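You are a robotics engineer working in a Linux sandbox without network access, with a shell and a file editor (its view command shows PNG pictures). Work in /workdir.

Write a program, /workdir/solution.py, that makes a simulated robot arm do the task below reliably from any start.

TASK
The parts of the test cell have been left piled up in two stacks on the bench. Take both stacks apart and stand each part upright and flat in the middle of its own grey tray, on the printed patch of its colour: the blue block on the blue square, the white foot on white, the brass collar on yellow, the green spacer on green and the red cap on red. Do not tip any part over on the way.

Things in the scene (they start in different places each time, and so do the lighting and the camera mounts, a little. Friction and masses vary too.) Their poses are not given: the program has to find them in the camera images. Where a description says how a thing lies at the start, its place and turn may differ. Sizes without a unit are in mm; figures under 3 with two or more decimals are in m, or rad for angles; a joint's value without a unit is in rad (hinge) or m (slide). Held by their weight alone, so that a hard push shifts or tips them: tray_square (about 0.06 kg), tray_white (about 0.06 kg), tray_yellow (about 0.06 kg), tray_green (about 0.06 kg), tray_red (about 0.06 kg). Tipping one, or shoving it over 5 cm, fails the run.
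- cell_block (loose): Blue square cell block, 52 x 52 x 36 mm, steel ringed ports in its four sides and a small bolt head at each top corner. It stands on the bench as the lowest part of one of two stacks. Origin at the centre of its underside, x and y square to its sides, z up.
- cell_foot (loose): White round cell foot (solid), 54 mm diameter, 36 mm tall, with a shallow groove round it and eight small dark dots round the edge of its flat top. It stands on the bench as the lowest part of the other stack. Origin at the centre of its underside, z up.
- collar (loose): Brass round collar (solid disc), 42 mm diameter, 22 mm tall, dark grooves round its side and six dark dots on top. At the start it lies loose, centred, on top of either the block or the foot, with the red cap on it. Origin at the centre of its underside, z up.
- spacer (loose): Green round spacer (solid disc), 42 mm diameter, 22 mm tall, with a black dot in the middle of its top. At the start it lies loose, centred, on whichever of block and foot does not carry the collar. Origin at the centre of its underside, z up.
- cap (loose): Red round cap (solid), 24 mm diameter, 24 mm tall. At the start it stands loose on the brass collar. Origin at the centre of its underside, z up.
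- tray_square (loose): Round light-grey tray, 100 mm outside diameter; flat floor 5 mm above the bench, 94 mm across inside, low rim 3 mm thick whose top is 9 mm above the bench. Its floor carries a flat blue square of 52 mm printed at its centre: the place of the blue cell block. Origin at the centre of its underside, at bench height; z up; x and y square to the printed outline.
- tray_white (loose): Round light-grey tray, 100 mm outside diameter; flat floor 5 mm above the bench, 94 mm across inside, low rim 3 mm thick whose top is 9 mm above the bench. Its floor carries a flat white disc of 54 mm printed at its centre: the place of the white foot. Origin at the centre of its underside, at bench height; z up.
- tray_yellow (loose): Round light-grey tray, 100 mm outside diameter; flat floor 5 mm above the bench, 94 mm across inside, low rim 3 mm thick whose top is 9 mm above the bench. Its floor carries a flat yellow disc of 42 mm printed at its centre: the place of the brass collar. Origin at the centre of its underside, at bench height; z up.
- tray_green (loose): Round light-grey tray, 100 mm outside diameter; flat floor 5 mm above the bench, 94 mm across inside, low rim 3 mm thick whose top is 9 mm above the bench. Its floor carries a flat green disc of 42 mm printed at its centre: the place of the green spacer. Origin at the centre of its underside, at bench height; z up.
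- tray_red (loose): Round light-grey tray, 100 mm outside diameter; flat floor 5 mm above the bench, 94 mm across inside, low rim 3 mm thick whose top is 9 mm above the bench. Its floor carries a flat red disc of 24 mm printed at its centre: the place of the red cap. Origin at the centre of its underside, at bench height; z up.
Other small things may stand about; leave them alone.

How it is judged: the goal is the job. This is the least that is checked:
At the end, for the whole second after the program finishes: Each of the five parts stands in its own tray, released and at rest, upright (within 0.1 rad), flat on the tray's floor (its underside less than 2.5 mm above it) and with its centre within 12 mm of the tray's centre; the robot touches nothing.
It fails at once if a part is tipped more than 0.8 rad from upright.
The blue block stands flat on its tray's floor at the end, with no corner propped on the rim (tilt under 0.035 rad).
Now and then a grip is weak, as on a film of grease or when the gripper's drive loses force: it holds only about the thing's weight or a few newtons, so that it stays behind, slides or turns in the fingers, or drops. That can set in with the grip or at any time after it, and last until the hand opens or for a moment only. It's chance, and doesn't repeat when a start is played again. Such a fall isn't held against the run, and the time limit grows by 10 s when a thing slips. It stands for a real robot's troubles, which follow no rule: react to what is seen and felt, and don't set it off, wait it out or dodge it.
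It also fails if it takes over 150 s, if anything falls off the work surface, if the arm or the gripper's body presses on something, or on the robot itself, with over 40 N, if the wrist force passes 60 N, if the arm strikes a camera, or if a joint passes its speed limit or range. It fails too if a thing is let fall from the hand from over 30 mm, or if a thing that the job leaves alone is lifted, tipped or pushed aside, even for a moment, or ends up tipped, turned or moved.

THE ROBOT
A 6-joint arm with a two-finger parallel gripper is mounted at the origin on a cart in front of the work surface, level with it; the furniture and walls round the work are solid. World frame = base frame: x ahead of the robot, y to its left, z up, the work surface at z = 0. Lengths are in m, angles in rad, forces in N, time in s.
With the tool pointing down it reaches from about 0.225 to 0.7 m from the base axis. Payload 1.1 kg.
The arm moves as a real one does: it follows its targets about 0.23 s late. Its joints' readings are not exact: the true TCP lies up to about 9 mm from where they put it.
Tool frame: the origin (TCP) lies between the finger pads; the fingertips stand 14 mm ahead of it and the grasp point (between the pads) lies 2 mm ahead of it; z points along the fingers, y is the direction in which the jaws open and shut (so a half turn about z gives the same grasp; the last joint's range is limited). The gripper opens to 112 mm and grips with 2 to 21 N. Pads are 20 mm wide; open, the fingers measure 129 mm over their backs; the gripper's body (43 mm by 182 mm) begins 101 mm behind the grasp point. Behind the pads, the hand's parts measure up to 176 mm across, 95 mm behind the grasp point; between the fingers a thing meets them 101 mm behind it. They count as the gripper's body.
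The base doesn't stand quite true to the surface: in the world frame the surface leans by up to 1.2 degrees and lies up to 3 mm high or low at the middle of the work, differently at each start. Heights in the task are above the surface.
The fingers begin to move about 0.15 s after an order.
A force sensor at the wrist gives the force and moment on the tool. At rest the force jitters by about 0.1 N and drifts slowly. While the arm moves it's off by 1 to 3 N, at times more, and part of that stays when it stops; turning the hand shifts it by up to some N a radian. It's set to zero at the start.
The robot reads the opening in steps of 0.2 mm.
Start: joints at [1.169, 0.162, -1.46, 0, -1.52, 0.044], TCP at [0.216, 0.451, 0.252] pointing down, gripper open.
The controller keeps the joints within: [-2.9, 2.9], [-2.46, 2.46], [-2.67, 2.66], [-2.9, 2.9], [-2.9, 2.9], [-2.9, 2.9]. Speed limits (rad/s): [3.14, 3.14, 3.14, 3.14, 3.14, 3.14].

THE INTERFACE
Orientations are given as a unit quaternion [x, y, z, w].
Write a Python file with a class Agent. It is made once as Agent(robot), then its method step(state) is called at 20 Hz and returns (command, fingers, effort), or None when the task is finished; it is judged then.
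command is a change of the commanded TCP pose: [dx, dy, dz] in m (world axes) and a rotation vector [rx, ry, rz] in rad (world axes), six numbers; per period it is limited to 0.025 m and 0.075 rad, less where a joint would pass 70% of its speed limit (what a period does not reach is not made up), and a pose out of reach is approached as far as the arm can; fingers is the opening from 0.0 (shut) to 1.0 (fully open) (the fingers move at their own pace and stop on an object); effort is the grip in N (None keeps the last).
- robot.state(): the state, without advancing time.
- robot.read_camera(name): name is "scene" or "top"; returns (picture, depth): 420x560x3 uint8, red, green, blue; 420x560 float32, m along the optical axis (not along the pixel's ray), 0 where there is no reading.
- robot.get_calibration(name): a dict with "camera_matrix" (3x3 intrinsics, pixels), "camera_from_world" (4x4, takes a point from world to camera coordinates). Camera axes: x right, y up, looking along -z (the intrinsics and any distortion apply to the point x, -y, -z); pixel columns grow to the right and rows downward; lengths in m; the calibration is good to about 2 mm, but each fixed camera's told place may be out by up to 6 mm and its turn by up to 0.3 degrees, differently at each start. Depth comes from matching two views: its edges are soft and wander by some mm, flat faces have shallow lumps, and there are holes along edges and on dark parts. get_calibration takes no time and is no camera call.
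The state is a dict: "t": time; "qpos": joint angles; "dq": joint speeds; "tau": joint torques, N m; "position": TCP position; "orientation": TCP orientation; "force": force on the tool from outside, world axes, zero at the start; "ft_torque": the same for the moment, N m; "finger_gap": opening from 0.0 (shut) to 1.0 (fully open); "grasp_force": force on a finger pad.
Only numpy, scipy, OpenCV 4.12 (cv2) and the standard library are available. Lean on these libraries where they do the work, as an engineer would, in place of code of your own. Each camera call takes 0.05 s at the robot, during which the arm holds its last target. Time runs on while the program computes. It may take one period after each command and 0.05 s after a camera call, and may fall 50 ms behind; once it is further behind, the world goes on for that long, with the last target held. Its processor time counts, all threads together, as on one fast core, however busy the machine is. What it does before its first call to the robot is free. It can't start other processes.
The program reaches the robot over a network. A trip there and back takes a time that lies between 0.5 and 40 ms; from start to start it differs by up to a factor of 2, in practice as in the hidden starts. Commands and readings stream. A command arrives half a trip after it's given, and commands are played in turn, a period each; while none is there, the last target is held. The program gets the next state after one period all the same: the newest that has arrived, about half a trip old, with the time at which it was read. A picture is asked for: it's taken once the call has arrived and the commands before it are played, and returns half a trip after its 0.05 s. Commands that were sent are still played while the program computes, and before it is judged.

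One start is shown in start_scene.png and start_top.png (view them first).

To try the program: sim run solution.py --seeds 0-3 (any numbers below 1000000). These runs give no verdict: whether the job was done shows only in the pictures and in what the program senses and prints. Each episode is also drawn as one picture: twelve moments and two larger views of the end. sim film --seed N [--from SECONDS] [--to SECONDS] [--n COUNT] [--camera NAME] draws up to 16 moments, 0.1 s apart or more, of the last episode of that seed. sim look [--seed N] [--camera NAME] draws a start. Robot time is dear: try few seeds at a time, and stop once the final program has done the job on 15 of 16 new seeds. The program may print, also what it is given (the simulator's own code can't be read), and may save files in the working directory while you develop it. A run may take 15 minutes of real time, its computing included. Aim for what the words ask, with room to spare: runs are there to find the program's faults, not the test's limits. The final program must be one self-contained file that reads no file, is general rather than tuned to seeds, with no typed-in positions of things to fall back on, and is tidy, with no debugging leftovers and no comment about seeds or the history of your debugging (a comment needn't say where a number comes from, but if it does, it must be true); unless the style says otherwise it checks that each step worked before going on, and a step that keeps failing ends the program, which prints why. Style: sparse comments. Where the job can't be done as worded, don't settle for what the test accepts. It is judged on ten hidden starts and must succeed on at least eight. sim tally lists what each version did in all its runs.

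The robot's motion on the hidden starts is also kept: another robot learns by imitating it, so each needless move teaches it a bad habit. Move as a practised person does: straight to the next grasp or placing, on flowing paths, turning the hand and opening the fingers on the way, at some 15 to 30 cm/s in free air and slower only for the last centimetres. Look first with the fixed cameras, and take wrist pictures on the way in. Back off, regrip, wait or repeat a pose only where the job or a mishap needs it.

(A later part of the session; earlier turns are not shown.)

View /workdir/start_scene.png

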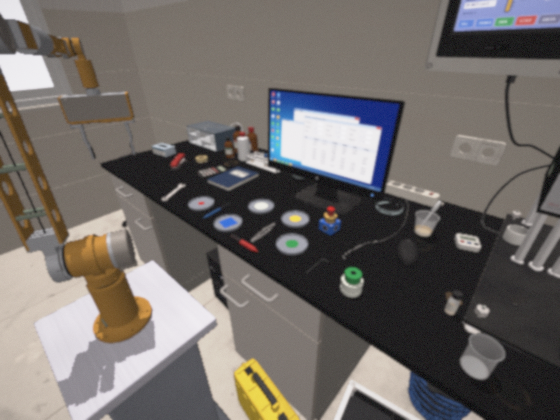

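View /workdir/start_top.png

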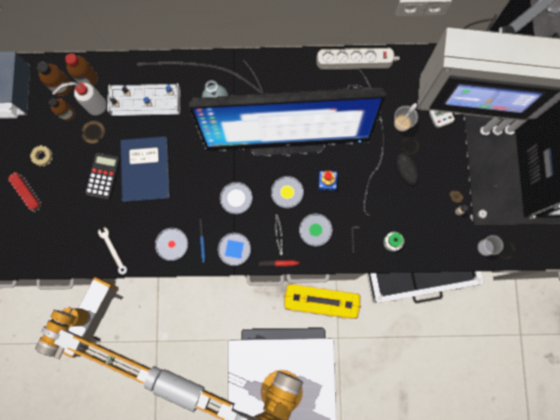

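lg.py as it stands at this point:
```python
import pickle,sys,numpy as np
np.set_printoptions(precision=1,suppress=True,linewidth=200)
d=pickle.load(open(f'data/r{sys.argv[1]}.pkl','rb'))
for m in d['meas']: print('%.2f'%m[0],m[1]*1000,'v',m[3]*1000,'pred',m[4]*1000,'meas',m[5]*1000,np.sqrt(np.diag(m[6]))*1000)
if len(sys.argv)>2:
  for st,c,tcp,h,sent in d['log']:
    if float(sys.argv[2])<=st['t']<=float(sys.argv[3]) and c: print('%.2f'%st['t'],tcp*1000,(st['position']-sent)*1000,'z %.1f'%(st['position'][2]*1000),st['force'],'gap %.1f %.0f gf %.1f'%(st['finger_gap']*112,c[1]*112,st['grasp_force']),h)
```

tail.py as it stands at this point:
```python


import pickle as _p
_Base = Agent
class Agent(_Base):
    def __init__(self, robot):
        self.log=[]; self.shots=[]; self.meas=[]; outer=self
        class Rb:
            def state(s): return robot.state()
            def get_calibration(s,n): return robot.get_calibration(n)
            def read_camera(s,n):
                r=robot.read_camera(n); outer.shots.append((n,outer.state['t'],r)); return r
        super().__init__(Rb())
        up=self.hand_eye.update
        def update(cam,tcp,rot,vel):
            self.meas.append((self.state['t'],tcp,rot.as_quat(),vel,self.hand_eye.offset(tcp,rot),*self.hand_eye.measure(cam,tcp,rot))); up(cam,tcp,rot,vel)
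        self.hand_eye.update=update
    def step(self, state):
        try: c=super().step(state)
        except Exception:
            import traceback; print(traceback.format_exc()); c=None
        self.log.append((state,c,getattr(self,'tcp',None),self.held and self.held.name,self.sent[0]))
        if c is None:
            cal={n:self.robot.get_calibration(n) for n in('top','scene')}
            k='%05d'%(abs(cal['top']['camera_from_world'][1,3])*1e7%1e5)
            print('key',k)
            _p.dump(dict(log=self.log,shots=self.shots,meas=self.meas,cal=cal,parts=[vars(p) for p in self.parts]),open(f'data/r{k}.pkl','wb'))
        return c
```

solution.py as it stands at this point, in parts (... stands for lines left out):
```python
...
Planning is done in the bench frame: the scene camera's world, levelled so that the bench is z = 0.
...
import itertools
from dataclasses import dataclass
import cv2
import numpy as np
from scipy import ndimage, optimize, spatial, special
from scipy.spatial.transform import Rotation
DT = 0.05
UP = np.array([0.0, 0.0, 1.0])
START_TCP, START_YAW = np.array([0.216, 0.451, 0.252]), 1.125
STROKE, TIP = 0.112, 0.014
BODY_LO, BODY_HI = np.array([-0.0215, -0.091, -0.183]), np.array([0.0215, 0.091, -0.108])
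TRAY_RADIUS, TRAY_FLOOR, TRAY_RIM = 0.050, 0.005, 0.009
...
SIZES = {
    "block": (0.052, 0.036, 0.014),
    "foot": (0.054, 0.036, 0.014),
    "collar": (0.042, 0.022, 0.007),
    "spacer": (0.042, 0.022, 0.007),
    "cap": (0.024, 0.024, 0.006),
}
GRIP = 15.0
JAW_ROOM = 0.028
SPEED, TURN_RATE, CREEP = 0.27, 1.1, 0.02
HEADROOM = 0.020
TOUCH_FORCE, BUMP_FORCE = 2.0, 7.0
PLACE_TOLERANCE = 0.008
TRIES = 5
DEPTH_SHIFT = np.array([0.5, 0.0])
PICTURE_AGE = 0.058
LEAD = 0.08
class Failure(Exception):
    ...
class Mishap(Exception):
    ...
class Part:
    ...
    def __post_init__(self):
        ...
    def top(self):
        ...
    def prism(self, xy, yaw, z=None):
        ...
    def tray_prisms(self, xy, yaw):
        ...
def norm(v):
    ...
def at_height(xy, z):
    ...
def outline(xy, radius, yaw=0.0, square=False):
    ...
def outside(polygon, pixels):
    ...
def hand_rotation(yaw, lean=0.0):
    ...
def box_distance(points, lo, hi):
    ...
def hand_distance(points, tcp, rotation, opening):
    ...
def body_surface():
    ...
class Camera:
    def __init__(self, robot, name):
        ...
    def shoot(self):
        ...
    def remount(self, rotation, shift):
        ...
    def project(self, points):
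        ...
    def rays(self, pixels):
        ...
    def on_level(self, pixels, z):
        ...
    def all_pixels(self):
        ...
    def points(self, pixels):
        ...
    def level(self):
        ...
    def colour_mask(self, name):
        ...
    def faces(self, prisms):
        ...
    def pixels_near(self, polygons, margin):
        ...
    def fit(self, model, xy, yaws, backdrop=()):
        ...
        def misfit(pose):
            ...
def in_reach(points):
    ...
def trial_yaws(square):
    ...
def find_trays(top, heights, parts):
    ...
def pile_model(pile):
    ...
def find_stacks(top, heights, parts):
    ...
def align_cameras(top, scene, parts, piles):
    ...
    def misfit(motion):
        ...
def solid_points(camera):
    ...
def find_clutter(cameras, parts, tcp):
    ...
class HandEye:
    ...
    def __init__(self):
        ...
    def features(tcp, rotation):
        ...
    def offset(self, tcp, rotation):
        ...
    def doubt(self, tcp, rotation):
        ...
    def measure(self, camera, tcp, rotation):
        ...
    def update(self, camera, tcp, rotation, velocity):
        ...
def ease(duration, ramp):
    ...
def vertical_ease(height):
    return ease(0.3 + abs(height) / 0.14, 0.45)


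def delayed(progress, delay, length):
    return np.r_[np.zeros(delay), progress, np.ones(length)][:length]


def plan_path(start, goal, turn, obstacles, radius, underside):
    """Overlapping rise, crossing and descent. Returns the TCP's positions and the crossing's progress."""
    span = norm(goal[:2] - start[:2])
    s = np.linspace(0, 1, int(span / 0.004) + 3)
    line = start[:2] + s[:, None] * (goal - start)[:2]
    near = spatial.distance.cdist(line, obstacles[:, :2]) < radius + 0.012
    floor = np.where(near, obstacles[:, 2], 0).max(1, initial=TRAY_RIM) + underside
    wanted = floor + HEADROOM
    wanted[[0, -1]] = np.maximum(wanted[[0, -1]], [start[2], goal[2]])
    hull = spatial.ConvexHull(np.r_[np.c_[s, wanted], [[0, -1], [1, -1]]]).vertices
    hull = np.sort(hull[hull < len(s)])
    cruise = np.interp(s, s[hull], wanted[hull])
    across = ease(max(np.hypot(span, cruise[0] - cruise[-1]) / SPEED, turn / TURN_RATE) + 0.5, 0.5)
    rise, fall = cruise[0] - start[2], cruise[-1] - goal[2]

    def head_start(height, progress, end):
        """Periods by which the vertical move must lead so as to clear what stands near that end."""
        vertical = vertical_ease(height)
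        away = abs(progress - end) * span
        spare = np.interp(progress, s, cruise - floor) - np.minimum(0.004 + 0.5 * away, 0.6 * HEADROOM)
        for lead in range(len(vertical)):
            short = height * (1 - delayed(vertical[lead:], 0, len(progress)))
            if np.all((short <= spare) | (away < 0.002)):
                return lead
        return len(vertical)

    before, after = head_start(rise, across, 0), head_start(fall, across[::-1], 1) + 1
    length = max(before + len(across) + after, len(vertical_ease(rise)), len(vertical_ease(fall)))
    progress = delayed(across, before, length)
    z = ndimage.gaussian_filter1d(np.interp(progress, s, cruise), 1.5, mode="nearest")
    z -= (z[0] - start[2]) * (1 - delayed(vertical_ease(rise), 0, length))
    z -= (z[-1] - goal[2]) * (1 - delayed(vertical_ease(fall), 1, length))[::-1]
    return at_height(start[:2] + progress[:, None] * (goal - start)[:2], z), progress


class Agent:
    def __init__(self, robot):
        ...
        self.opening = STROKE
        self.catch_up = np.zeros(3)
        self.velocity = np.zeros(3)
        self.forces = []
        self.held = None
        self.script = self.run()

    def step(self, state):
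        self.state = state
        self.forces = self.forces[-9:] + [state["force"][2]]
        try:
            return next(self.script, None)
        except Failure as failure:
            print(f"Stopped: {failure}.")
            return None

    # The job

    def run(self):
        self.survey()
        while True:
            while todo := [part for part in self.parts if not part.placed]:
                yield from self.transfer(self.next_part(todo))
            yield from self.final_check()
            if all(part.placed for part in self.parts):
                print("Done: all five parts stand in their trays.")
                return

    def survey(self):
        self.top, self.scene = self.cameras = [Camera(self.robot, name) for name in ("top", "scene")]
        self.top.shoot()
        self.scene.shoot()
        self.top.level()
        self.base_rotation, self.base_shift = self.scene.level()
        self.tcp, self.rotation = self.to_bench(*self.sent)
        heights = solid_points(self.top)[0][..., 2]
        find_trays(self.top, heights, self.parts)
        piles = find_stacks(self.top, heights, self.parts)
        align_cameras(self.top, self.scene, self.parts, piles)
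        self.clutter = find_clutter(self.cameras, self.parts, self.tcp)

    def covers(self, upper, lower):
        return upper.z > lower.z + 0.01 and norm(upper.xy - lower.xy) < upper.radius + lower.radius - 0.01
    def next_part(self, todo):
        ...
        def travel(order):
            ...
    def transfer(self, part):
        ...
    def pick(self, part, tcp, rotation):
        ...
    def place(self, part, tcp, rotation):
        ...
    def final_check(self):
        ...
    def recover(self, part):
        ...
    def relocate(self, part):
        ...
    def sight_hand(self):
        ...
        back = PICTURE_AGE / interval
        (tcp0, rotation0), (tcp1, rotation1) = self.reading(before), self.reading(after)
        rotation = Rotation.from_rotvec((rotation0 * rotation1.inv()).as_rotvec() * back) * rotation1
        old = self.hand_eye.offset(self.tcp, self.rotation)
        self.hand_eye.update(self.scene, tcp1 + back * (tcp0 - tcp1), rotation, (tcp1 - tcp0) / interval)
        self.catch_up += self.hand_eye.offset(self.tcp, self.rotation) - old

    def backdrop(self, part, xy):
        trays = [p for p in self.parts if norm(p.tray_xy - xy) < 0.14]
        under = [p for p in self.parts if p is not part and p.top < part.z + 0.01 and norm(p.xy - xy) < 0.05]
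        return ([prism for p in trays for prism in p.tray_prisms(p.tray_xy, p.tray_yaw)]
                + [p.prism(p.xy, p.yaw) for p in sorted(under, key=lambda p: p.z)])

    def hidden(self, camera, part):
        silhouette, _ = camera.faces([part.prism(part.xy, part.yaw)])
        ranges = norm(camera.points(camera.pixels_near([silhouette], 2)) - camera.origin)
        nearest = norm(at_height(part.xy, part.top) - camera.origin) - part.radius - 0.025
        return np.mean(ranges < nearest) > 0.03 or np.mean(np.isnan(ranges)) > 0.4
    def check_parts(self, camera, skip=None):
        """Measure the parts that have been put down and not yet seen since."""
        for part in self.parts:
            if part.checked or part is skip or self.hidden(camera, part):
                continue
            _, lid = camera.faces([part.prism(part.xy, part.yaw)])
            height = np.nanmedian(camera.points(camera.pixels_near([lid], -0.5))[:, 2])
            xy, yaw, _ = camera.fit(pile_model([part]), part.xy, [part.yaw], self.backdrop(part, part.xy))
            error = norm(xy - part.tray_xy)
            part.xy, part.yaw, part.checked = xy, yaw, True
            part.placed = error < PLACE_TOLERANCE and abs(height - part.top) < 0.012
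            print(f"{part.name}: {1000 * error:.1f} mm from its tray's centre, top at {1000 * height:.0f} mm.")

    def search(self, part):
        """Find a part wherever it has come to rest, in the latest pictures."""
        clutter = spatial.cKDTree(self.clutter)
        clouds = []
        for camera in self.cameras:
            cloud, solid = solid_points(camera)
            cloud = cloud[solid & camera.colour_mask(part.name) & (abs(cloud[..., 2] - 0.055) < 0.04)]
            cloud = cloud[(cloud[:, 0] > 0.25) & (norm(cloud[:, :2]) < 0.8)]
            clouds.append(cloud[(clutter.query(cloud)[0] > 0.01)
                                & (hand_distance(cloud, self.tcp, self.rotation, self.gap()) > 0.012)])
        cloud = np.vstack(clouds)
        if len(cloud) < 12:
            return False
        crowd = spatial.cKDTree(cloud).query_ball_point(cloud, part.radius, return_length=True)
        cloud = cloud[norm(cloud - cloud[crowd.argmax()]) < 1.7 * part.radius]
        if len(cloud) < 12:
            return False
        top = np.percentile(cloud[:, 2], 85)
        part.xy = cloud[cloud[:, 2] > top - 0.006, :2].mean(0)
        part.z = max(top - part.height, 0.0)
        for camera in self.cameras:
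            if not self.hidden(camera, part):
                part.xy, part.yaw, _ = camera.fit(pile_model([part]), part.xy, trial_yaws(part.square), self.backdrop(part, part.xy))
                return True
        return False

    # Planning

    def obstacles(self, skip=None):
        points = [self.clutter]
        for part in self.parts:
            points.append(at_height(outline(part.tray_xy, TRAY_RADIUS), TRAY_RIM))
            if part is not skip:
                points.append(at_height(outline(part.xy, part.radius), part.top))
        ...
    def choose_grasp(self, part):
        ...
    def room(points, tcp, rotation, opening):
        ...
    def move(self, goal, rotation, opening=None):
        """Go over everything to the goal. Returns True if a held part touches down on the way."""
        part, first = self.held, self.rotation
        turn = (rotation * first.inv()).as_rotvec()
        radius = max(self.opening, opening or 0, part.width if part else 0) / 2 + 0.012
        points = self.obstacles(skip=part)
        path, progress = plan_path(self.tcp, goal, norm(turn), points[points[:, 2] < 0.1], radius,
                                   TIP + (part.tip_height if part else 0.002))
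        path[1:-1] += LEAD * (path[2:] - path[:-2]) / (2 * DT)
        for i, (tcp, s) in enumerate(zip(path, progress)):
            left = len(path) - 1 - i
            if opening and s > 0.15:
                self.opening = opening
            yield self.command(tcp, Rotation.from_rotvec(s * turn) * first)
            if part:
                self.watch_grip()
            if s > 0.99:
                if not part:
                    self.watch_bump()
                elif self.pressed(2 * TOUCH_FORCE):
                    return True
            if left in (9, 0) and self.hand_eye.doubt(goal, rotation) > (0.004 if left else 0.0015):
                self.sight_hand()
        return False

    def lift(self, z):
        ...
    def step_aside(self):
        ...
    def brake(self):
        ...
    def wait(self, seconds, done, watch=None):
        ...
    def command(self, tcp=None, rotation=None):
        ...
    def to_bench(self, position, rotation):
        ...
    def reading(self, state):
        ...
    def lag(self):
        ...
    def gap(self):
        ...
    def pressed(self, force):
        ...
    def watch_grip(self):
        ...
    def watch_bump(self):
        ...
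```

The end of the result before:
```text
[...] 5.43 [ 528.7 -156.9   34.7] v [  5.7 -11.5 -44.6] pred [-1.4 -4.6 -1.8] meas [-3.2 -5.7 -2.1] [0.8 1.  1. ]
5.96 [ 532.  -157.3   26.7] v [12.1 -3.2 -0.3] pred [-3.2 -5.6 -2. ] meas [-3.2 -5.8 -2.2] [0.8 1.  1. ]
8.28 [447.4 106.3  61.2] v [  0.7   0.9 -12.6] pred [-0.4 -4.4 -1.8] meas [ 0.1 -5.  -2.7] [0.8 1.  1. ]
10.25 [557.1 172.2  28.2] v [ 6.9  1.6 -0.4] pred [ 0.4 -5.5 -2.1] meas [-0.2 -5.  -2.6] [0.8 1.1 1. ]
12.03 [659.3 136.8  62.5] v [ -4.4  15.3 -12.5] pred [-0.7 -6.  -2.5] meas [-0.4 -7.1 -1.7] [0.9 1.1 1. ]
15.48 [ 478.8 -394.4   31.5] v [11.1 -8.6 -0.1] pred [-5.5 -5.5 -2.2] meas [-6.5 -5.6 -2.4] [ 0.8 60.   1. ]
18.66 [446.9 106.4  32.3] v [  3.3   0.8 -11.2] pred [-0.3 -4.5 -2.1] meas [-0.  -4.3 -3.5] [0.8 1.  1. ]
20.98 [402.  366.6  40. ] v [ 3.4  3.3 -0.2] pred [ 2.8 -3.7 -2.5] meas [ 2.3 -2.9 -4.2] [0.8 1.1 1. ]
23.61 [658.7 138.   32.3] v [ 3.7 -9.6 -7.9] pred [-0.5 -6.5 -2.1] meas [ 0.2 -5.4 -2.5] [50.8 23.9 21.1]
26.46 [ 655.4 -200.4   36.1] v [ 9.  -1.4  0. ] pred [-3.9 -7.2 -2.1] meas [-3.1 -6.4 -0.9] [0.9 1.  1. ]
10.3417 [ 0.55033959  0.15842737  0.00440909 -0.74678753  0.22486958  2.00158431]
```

```bash
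cd /workdir; python3 - <<'E'
s=open('solution.py').read()
def rep(a,b):
    global s
    assert s.count(a)==1,a
    s=s.replace(a,b)
rep("""        top = np.percentile(cloud[:, 2], 85)
        part.xy = cloud[cloud[:, 2] > top - 0.006, :2].mean(0)
        part.z = max(top - part.height, 0.0)
        for camera in self.cameras:
            if not self.hidden(camera, part):
                part.xy, part.yaw, _ = camera.fit(pile_model([part]), part.xy, trial_yaws(part.square), self.backdrop(part, part.xy))
                return True
        return False
""","""        top = np.percentile(cloud[:, 2], 85)
        part.xy = cloud[cloud[:, 2] > top - 0.006, :2].mean(0)
        part.z = self.support(part, top)
        for camera in self.cameras:
            if not self.hidden(camera, part):
                self.refit(camera, part, trial_yaws(part.square))
                part.z = self.support(part, top)
                return True
        return False

    def support(self, part, top):
        \"\"\"The height of what a part stands on, given roughly how high its top is.\"\"\"
        to_tray = min(norm(p.tray_xy - part.xy) for p in self.parts)
        levels = [TRAY_FLOOR if to_tray < TRAY_RADIUS + part.radius else 0.0]
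        levels += [p.top for p in self.parts if p is not part and norm(p.xy - part.xy) < p.radius + 0.005]
        return min(levels, key=lambda z: abs(z + part.height - top))
""")
rep("""    def backdrop(self, part, xy):
        trays = [p for p in self.parts if norm(p.tray_xy - xy) < 0.14]
        under = [p for p in self.parts if p is not part and p.top < part.z + 0.01 and norm(p.xy - xy) < 0.05]
        return ([prism for p in trays for prism in p.tray_prisms(p.tray_xy, p.tray_yaw)]
                + [p.prism(p.xy, p.yaw) for p in sorted(under, key=lambda p: p.z)])
""","""    def refit(self, camera, part, yaws):
        trays = [p for p in self.parts if norm(p.tray_xy - part.xy) < 0.14]
        others = [p for p in self.parts if p is not part and norm(p.xy - part.xy) < 0.1]
        backdrop = [prism for p in trays for prism in p.tray_prisms(p.tray_xy, p.tray_yaw)]
        backdrop += [p.prism(p.xy, p.yaw) for p in sorted(others, key=lambda p: p.z)]
        part.xy, part.yaw, _ = camera.fit(pile_model([part]), part.xy, yaws, backdrop)
""")
rep("""            xy, yaw, _ = camera.fit(pile_model([part]), part.xy, [part.yaw], self.backdrop(part, part.xy))
            error = norm(xy - part.tray_xy)
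            part.xy, part.yaw, part.checked = xy, yaw, True
""","""            self.refit(camera, part, [part.yaw])
            error = norm(part.xy - part.tray_xy)
            part.checked = True
""")
rep("""        path, progress = plan_path(self.tcp, goal, norm(turn), points[points[:, 2] < 0.1], radius,
                                   TIP + (part.tip_height if part else 0.002))
""","""        swing = np.arctan2(goal[1], goal[0]) - np.arctan2(self.tcp[1], self.tcp[0])
        path, progress = plan_path(self.tcp, goal, max(norm(turn), abs(turn[2] - swing)), points[points[:, 2] < 0.1],
                                   radius, TIP + (part.tip_height if part else 0.002), part.top + TIP if part else 0.0)
""")
rep("def plan_path(start, goal, turn, obstacles, radius, underside):","def plan_path(start, goal, turn, obstacles, radius, underside, lift_to):")
rep("""    wanted = floor + HEADROOM
    wanted[[0, -1]] = np.maximum(wanted[[0, -1]], [start[2], goal[2]])
""","""    wanted = floor + HEADROOM
    wanted[[0, -1]] = np.maximum(wanted[[0, -1]], [max(start[2], lift_to + 0.01), goal[2]])
    floor[s * span < 0.01] = np.maximum(floor[s * span < 0.01], lift_to - 0.004)
""")
open('solution.py','w').write(s)
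t=open('tail.py').read()
t=t.replace("    def step(self, state):","""    def run(self):
        yield from super().run()
        print('job time %.1f'%self.state['t'])
        if TOUCH:
            p=self.parts[1]; self.opening=0
            yield from self.move(at_height(p.xy,p.top+TIP+.008),hand_rotation(0),1e-4)
            yield from self.wait(.5,lambda:False)
            while not self.pressed(1.0): yield self.command(self.tcp-.0004*UP)
            print('touch: tips at %.1f, top %.1f'%(1000*(self.tcp[2]+self.lag()[2]-TIP),1000*p.top))
        yield from self.move(np.array([.2,.42,.16]),hand_rotation(.5))
        yield from self.wait(.4,lambda:False)
        self.top.shoot(); self.scene.shoot()
        for p in self.parts:
            o=[]
            for c in self.cameras:
                p.xy=p.tray_xy; self.refit(c,p,[p.tray_yaw]); o.append(np.round((p.xy-p.tray_xy)*1000,1))
            print('  final',p.name,*o,np.round(np.degrees(p.yaw-p.tray_yaw),1) if p.square else '')
        g=[(l[0]['t'],l[0]['grasp_force'],l[3]) for l in self.log if l[3] and l[0]['grasp_force']<9]
        if g: print('  weak',' '.join('%.2f:%.1f%s'%(a,b,c[:2]) for a,b,c in g))
    def step(self, state):""").replace("import pickle as _p","import pickle as _p\nTOUCH=True")
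open('tail.py','w').write(t)
E
cat solution.py tail.py > dev.py; sim run dev.py --seeds 1-4
```

```text
seed 1: ran (44.56 s, 0.68 s of it while the program computed)
  peaks (forces smoothed over 0.04 s; joint_speed as a share of its limit): {'wrist_N': 6.78, 'joint_speed': 0.32}
  printed:
    4.1 s: the part slipped out of the jaws; looking for the spacer again.
    spacer: 1.1 mm from its tray's centre, top at 25 mm.
    12.7 s: the part slipped out of the jaws; looking for the cap again.
    cap: 3.7 mm from its tray's centre, top at 18 mm.
    collar: 4.2 mm from its tray's centre, top at 21 mm.
    foot: 1.3 mm from its tray's centre, top at 38 mm.
    block: 1.6 mm from its tray's centre, top at 41 mm.
    Done: all five parts stand in their trays.
    job time 35.4
    touch: tips at 37.2, top 41.0
      final block [-3.7  1.7] [-3.1 -0.1] 1.0
      final foot [ 0.2 -0.8] [0.4 0.2] 
      final collar [ 4.1 -0.7] [3.5 0. ] 
      final spacer [-3.8 -1.6] [-2.   0.2] 
      final cap [-2.9  2.4] [-1.1  1.2] 
      weak 3.92:8.3sp 3.98:8.0sp 4.03:8.0sp 4.08:0.0sp 12.43:8.4ca 12.47:1.7ca 12.53:1.3ca 12.57:1.2ca 12.62:1.2ca 12.68:0.7ca
    key 06275
seed 2: ran (36.3 s, 0.62 s of it while the program computed)
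  peaks (forces smoothed over 0.04 s; joint_speed as a share of its limit): {'wrist_N': 5.86, 'joint_speed': 0.32}
  printed:
    spacer: 4.9 mm from its tray's centre, top at 20 mm.
    cap: 3.2 mm from its tray's centre, top at 27 mm.
    collar: 0.7 mm from its tray's centre, top at 23 mm.
    block: 3.4 mm from its tray's centre, top at 39 mm.
    foot: 7.1 mm from its tray's centre, top at 40 mm.
    Done: all five parts stand in their trays.
    job time 29.4
    touch: tips at 37.7, top 41.0
      final block [-1.9 -3.2] [ 1.9 -2. ] 5.8
      final foot [1.4 3.1] [3.2 2.1] 
      final collar [ 0.3 -0.6] [ 2.  -0.5] 
      final spacer [ 0.9 -4.8] [ 2.5 -2.3] 
      final cap [-0.  -3.2] [ 1.8 -1.3] 
    key 69364
seed 3: ran (44.63 s, 0.62 s of it while the program computed)
  peaks (forces smoothed over 0.04 s; joint_speed as a share of its limit): {'wrist_N': 6.31, 'joint_speed': 0.35}
  printed:
    spacer: 1.4 mm from its tray's centre, top at 24 mm.
    cap: 5.0 mm from its tray's centre, top at 15 mm.
    block: 1.2 mm from its tray's centre, top at 36 mm.
    collar: 3.8 mm from its tray's centre, top at 15 mm.
    foot: 4.5 mm from its tray's centre, top at 36 mm.
    cap: 3.4 mm from its tray's centre, top at 24 mm.
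    Done: all five parts stand in their trays.
    job time 34.6
    touch: tips at 36.4, top 41.0
      final block [ 1.1 -0.3] [2.4 0.5] -0.7
      final foot [ 3.1 -3.2] [ 4.2 -1.7] 
      final collar [ 2.3 -2.9] [ 4.4 -2.1] 
      final spacer [-1.  1.] [0.4 0.1] 
      final cap [ 0.8 -1.7] [3.  1.8] 
    key 12898
seed 4: ran (42.45 s, 0.57 s of it while the program computed)
  peaks (forces smoothed over 0.04 s; joint_speed as a share of its limit): {'wrist_N': 8.95, 'joint_speed': 0.25}
  printed:
    spacer: 4.8 mm from its tray's centre, top at 25 mm.
    cap: 3.6 mm from its tray's centre, top at 24 mm.
    collar: 3.9 mm from its tray's centre, top at 26 mm.
    block: 1.2 mm from its tray's centre, top at 37 mm.
    foot: 7.2 mm from its tray's centre, top at 41 mm.
    Done: all five parts stand in their trays.
    job time 34.6
    touch: tips at 36.7, top 41.0
      final block [-0.8 -0.8] [ 0.4 -0.5] -0.7
      final foot [ 0.6 -3. ] [2.4 1.2] 
      final collar [ 0.8 -4. ] [ 2.1 -2.7] 
      final spacer [ 0.7 -4.7] [4.1 1. ] 
      final cap [-0.8 -3.5] [ 1.4 -0.3] 
    key 56484
seed 1 drawn, picture: /workdir/pics/film_28_1.png
seed 2 drawn, picture: /workdir/pics/film_28_2.png
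seed 3 drawn, picture: /workdir/pics/film_28_3.png
seed 4 drawn, picture: /workdir/pics/film_28_4.png
4 run
```

```bash
cd /workdir; cat > crop.py <<'E'
import pickle,sys,numpy as np,cv2,solution as S
rows=[]
for k in sys.argv[1:]:
    d=pickle.load(open(f'data/r{k}.pkl','rb'));it={n:iter([s[2] for s in d['shots'] if s[0]==n]) for n in('top','scene')}
    class Rb:
        def get_calibration(s,n): return d['cal'][n]
        def read_camera(s,n): return next(it[n])
    a=S.Agent(Rb());a.survey();row=[]
    for c in a.cameras:
        im=[s[2] for s in d['shots'] if s[0]==c.name][-1][0]
        for p in a.parts:
            u=np.round(c.project(S.at_height(p.tray_xy,.015))).astype(int)-19
            I=cv2.resize(im[u[1]:u[1]+38,u[0]:u[0]+38,::-1],None,fx=5,fy=5,interpolation=cv2.INTER_CUBIC)
            for q in c.faces([p.prism(p.tray_xy,p.tray_yaw,.005),p.tray_prisms(p.tray_xy,0)[0]])[1::2]:
                cv2.polylines(I,[np.round((q-u+.5)*5-.5).astype('i4')],True,(255,0,255))
            row.append(I)
    rows.append(np.hstack(row))
cv2.imwrite('m.png',np.vstack(rows))
E
python3 crop.py 06275 69364 12898 56484; python3 lg.py 56484; python3 lg.py 06275 3.5 4.3 | tail -16;  python3 lg.py 06275 12.1 12.9 | tail -16
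```

View /workdir/m.png

```text
4.27 [ 441.6 -340.3  102.9] v [  73.2 -224.8  -53.1] pred [0. 0. 0.] meas [-5.6 -0.5 -2.5] [ 5.1 59.8  1. ]
4.81 [ 459.9 -385.    65.5] v [ 14.1  -7.2 -41.8] pred [-5.7 -0.4 -2.6] meas [-5.8 -0.4 -3.4] [ 0.9 60.   1. ]
5.00 [ 461.6 -385.3   61.1] v [ 3.1  1.9 -8.3] pred [-5.8  1.1 -3. ] meas [-6.2  1.1 -2.7] [ 0.8 60.   1. ]
8.85 [441.5 357.7  58.1] v [ -7.2 256.3 -11. ] pred [-3.3  1.6 -2.2] meas [-0.2 -3.6 -2.3] [0.8 1.1 1. ]
9.40 [438.  427.   35.5] v [ -3.   16.2 -44.3] pred [ 0.3 -2.7 -2.3] meas [-0.9 -2.8 -3.9] [0.8 1.1 1. ]
9.94 [438.5 429.9  29.3] v [ 8.3  8.8 -0.2] pred [-0.3 -2.9 -2.9] meas [-0.5 -2.6 -4. ] [0.8 1.1 1. ]
13.38 [ 548.7 -164.6   89.4] v [-11.7   3.4 -61.3] pred [-4.4 -2.5 -3. ] meas [-4.1 -4.4 -3.7] [0.8 1.  0.9]
13.57 [ 547.  -164.2   83. ] v [ 6.3 -2.3 -8.7] pred [-4.2 -4.3 -3.1] meas [-4.3 -4.3 -2.9] [0.8 1.  0.9]
16.57 [423.6 153.1  28.5] v [ 7.   2.4 -0.4] pred [-2.2 -3.1 -3.2] meas [-2.1 -4.6 -1.6] [0.8 1.  1. ]
19.21 [ 547.8 -162.4   62.3] v [-15.    3.  -10.5] pred [-4.2 -4.5 -3. ] meas [-4.5 -4.7 -3.7] [0.8 1.  0.9]
22.09 [576.9 133.3  29.8] v [ 6.9  1.8 -0.5] pred [-2.3 -3.9 -3.4] meas [-1.6 -4.9 -2.4] [0.8 1.1 1. ]
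24.59 [ 547.1 -162.5   33.3] v [  2.7  -0.9 -12.3] pred [-4.1 -4.7 -2.9] meas [-4.4 -5.6 -2.1] [0.9 1.1 0.9]
26.82 [ 640.6 -240.2   36.8] v [ 7.4 -2.2  0.1] pred [-4.5 -5.7 -2.8] meas [-5.  -5.9 -3.6] [29.9 52.   1. ]
29.07 [ 463.2 -379.8   33.3] v [  0.5  -1.8 -13.3] pred [-5.8 -4.9 -2.7] meas [-6.4 -4.9 -2.7] [ 0.8 60.   1. ]
33.46 [636.9 272.7  36.6] v [ 9.2  3.  -0.1] pred [-1.  -4.5 -3.3] meas [-2.  -5.1 -3.6] [0.9 1.1 1. ]
40.43 [203.8 421.  161.5] v [-34.7   9.7   8.6] pred [-0.3 -2.  -2.3] meas [-0.5 -0.3 -2.3] [ 0.9  1.  60. ]
3.52 [469.7 446.7  57. ] [-1.4  0.6  0.1] z 64.6 [-6.5 -0.2 -0.1] gap 61.7 0 gf 0.0 None
3.58 [469.7 446.7  57. ] [-1.3  0.6  0.4] z 64.8 [-6.1 -0.3 -0.2] gap 55.5 0 gf 0.0 None
3.62 [469.7 446.7  57. ] [-1.2  0.6  0.5] z 64.9 [-6.1 -0.3 -0.3] gap 48.9 0 gf 0.0 None
3.67 [469.7 446.7  57. ] [-0.5  1.3  0.6] z 65.0 [-7.   0.2 -0.6] gap 42.1 0 gf 0.2 None
3.73 [469.7 446.7  57.4] [-0.2  1.2  0.2] z 65.0 [-6.  -0.2 -0.6] gap 41.3 0 gf 15.0 spacer
3.77 [469.7 446.7  61.8] [-0.3  1.2 -4.2] z 65.0 [-6.3 -0.  -0.2] gap 41.3 0 gf 15.0 spacer
3.83 [469.7 446.7  66.3] [-0.3  1.2 -8.7] z 65.0 [-6.4  0.1 -0.4] gap 41.3 0 gf 15.0 spacer
3.88 [469.7 446.5  71.5] [ -0.4   1.3 -13.9] z 65.0 [-6.4  0.2 -0.5] gap 41.5 0 gf 10.9 spacer
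3.92 [469.8 445.3  76.4] [ -0.6   2.2 -18.7] z 65.1 [-6.5 -0.1 -1.5] gap 41.5 0 gf 8.3 spacer
3.98 [470.  442.5  80.1] [ -1.3   4.4 -21.4] z 66.0 [-6.7 -0.2 -1.8] gap 41.5 0 gf 8.0 spacer
4.03 [470.4 437.7  82. ] [ -2.1   8.6 -21. ] z 68.2 [-7.  -0.1 -1.4] gap 41.3 0 gf 8.0 spacer
4.08 [470.9 430.8  82.2] [ -2.6  15.3 -16.9] z 72.5 [-6.7  0.4  1. ] gap 35.3 0 gf 0.0 spacer
4.12 [471.3 425.2  82.3] [ -1.9  21.3 -12. ] z 77.5 [-6.4 -0.5  0.6] gap 21.9 0 gf 0.0 None
4.17 [471.6 421.4  82.4] [-1.4 24.4 -8.9] z 80.6 [-6.   0.1  0.1] gap 9.1 0 gf 0.0 None
4.22 [471.8 419.4  82.4] [-1.6 23.9 -5.4] z 84.2 [-6.2 -0.4 -0.5] gap 3.2 0 gf 0.0 None
4.28 [471.8 418.7  82.4] [-0.9 21.4 -2.2] z 87.4 [-5.7 -0.   0.3] gap 1.1 0 gf 0.0 None
12.12 [608.  -37.2  78. ] [-1.   0.6  0.6] z 80.9 [-6.  -0.5  0. ] gap 34.3 0 gf 0.0 None
12.18 [608.  -37.2  78. ] [-0.9  0.5  0.5] z 80.8 [-6.3 -0.4  0.1] gap 27.4 0 gf 0.0 None
12.22 [608.  -37.2  78.4] [-0.9  0.4 -0. ] z 80.8 [-6.2 -0.4  0.6] gap 23.4 0 gf 15.0 cap
12.28 [608.  -37.2  83.4] [-1.   0.4 -5. ] z 80.8 [-6.2 -0.4  0.6] gap 23.4 0 gf 15.0 cap
12.32 [608.  -37.2  88.4] [ -1.1   0.5 -10.1] z 80.8 [-6.2 -0.3  0.8] gap 23.4 0 gf 15.0 cap
12.38 [608.  -37.4  94.2] [ -1.2   0.7 -15.8] z 80.8 [-6.3 -0.5  0.8] gap 23.4 0 gf 15.0 cap
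12.43 [607.9 -38.5  99.5] [ -1.2   1.8 -21.2] z 80.8 [-6.2 -0.4  0.8] gap 23.6 0 gf 8.4 cap
12.47 [607.8 -41.3 103.5] [ -1.3   4.6 -25.1] z 80.8 [-6.3 -0.4 -0.2] gap 23.8 0 gf 1.7 cap
12.53 [607.5 -45.9 105.3] [ -1.7   9.1 -25.8] z 81.9 [-6.4 -0.3 -0.1] gap 23.8 0 gf 1.3 cap
12.57 [607.2 -52.5 105.1] [ -1.9  15.6 -22.7] z 84.7 [-6.  -0.1 -0.1] gap 23.8 0 gf 1.2 cap
12.62 [606.7 -61.2 103.3] [ -1.7  24.1 -16.6] z 89.0 [-6.2 -0.4 -0. ] gap 23.8 0 gf 1.2 cap
12.68 [606.1 -71.6 101. ] [-1.  34.3 -9.4] z 93.8 [-6.7 -0.1  1.7] gap 20.0 0 gf 0.7 cap
12.72 [605.7 -80.  101. ] [ 0.6 41.6 -5.1] z 98.1 [-6.5  0.1  1. ] gap 7.9 0 gf 0.0 None
12.78 [605.4 -85.7 101. ] [ 1.9 43.  -2. ] z 101.2 [-6.3 -0.4  1.1] gap 2.8 0 gf 0.0 None
12.82 [605.2 -88.8 101. ] [ 2.5 40.4 -0.4] z 102.7 [-6.1  0.1  0.8] gap 0.9 0 gf 0.0 None
12.88 [605.1 -89.9 101. ] [ 2.4 34.5  0.1] z 103.2 [-5.7 -0.4 -0.2] gap 0.4 0 gf 0.0 None
```

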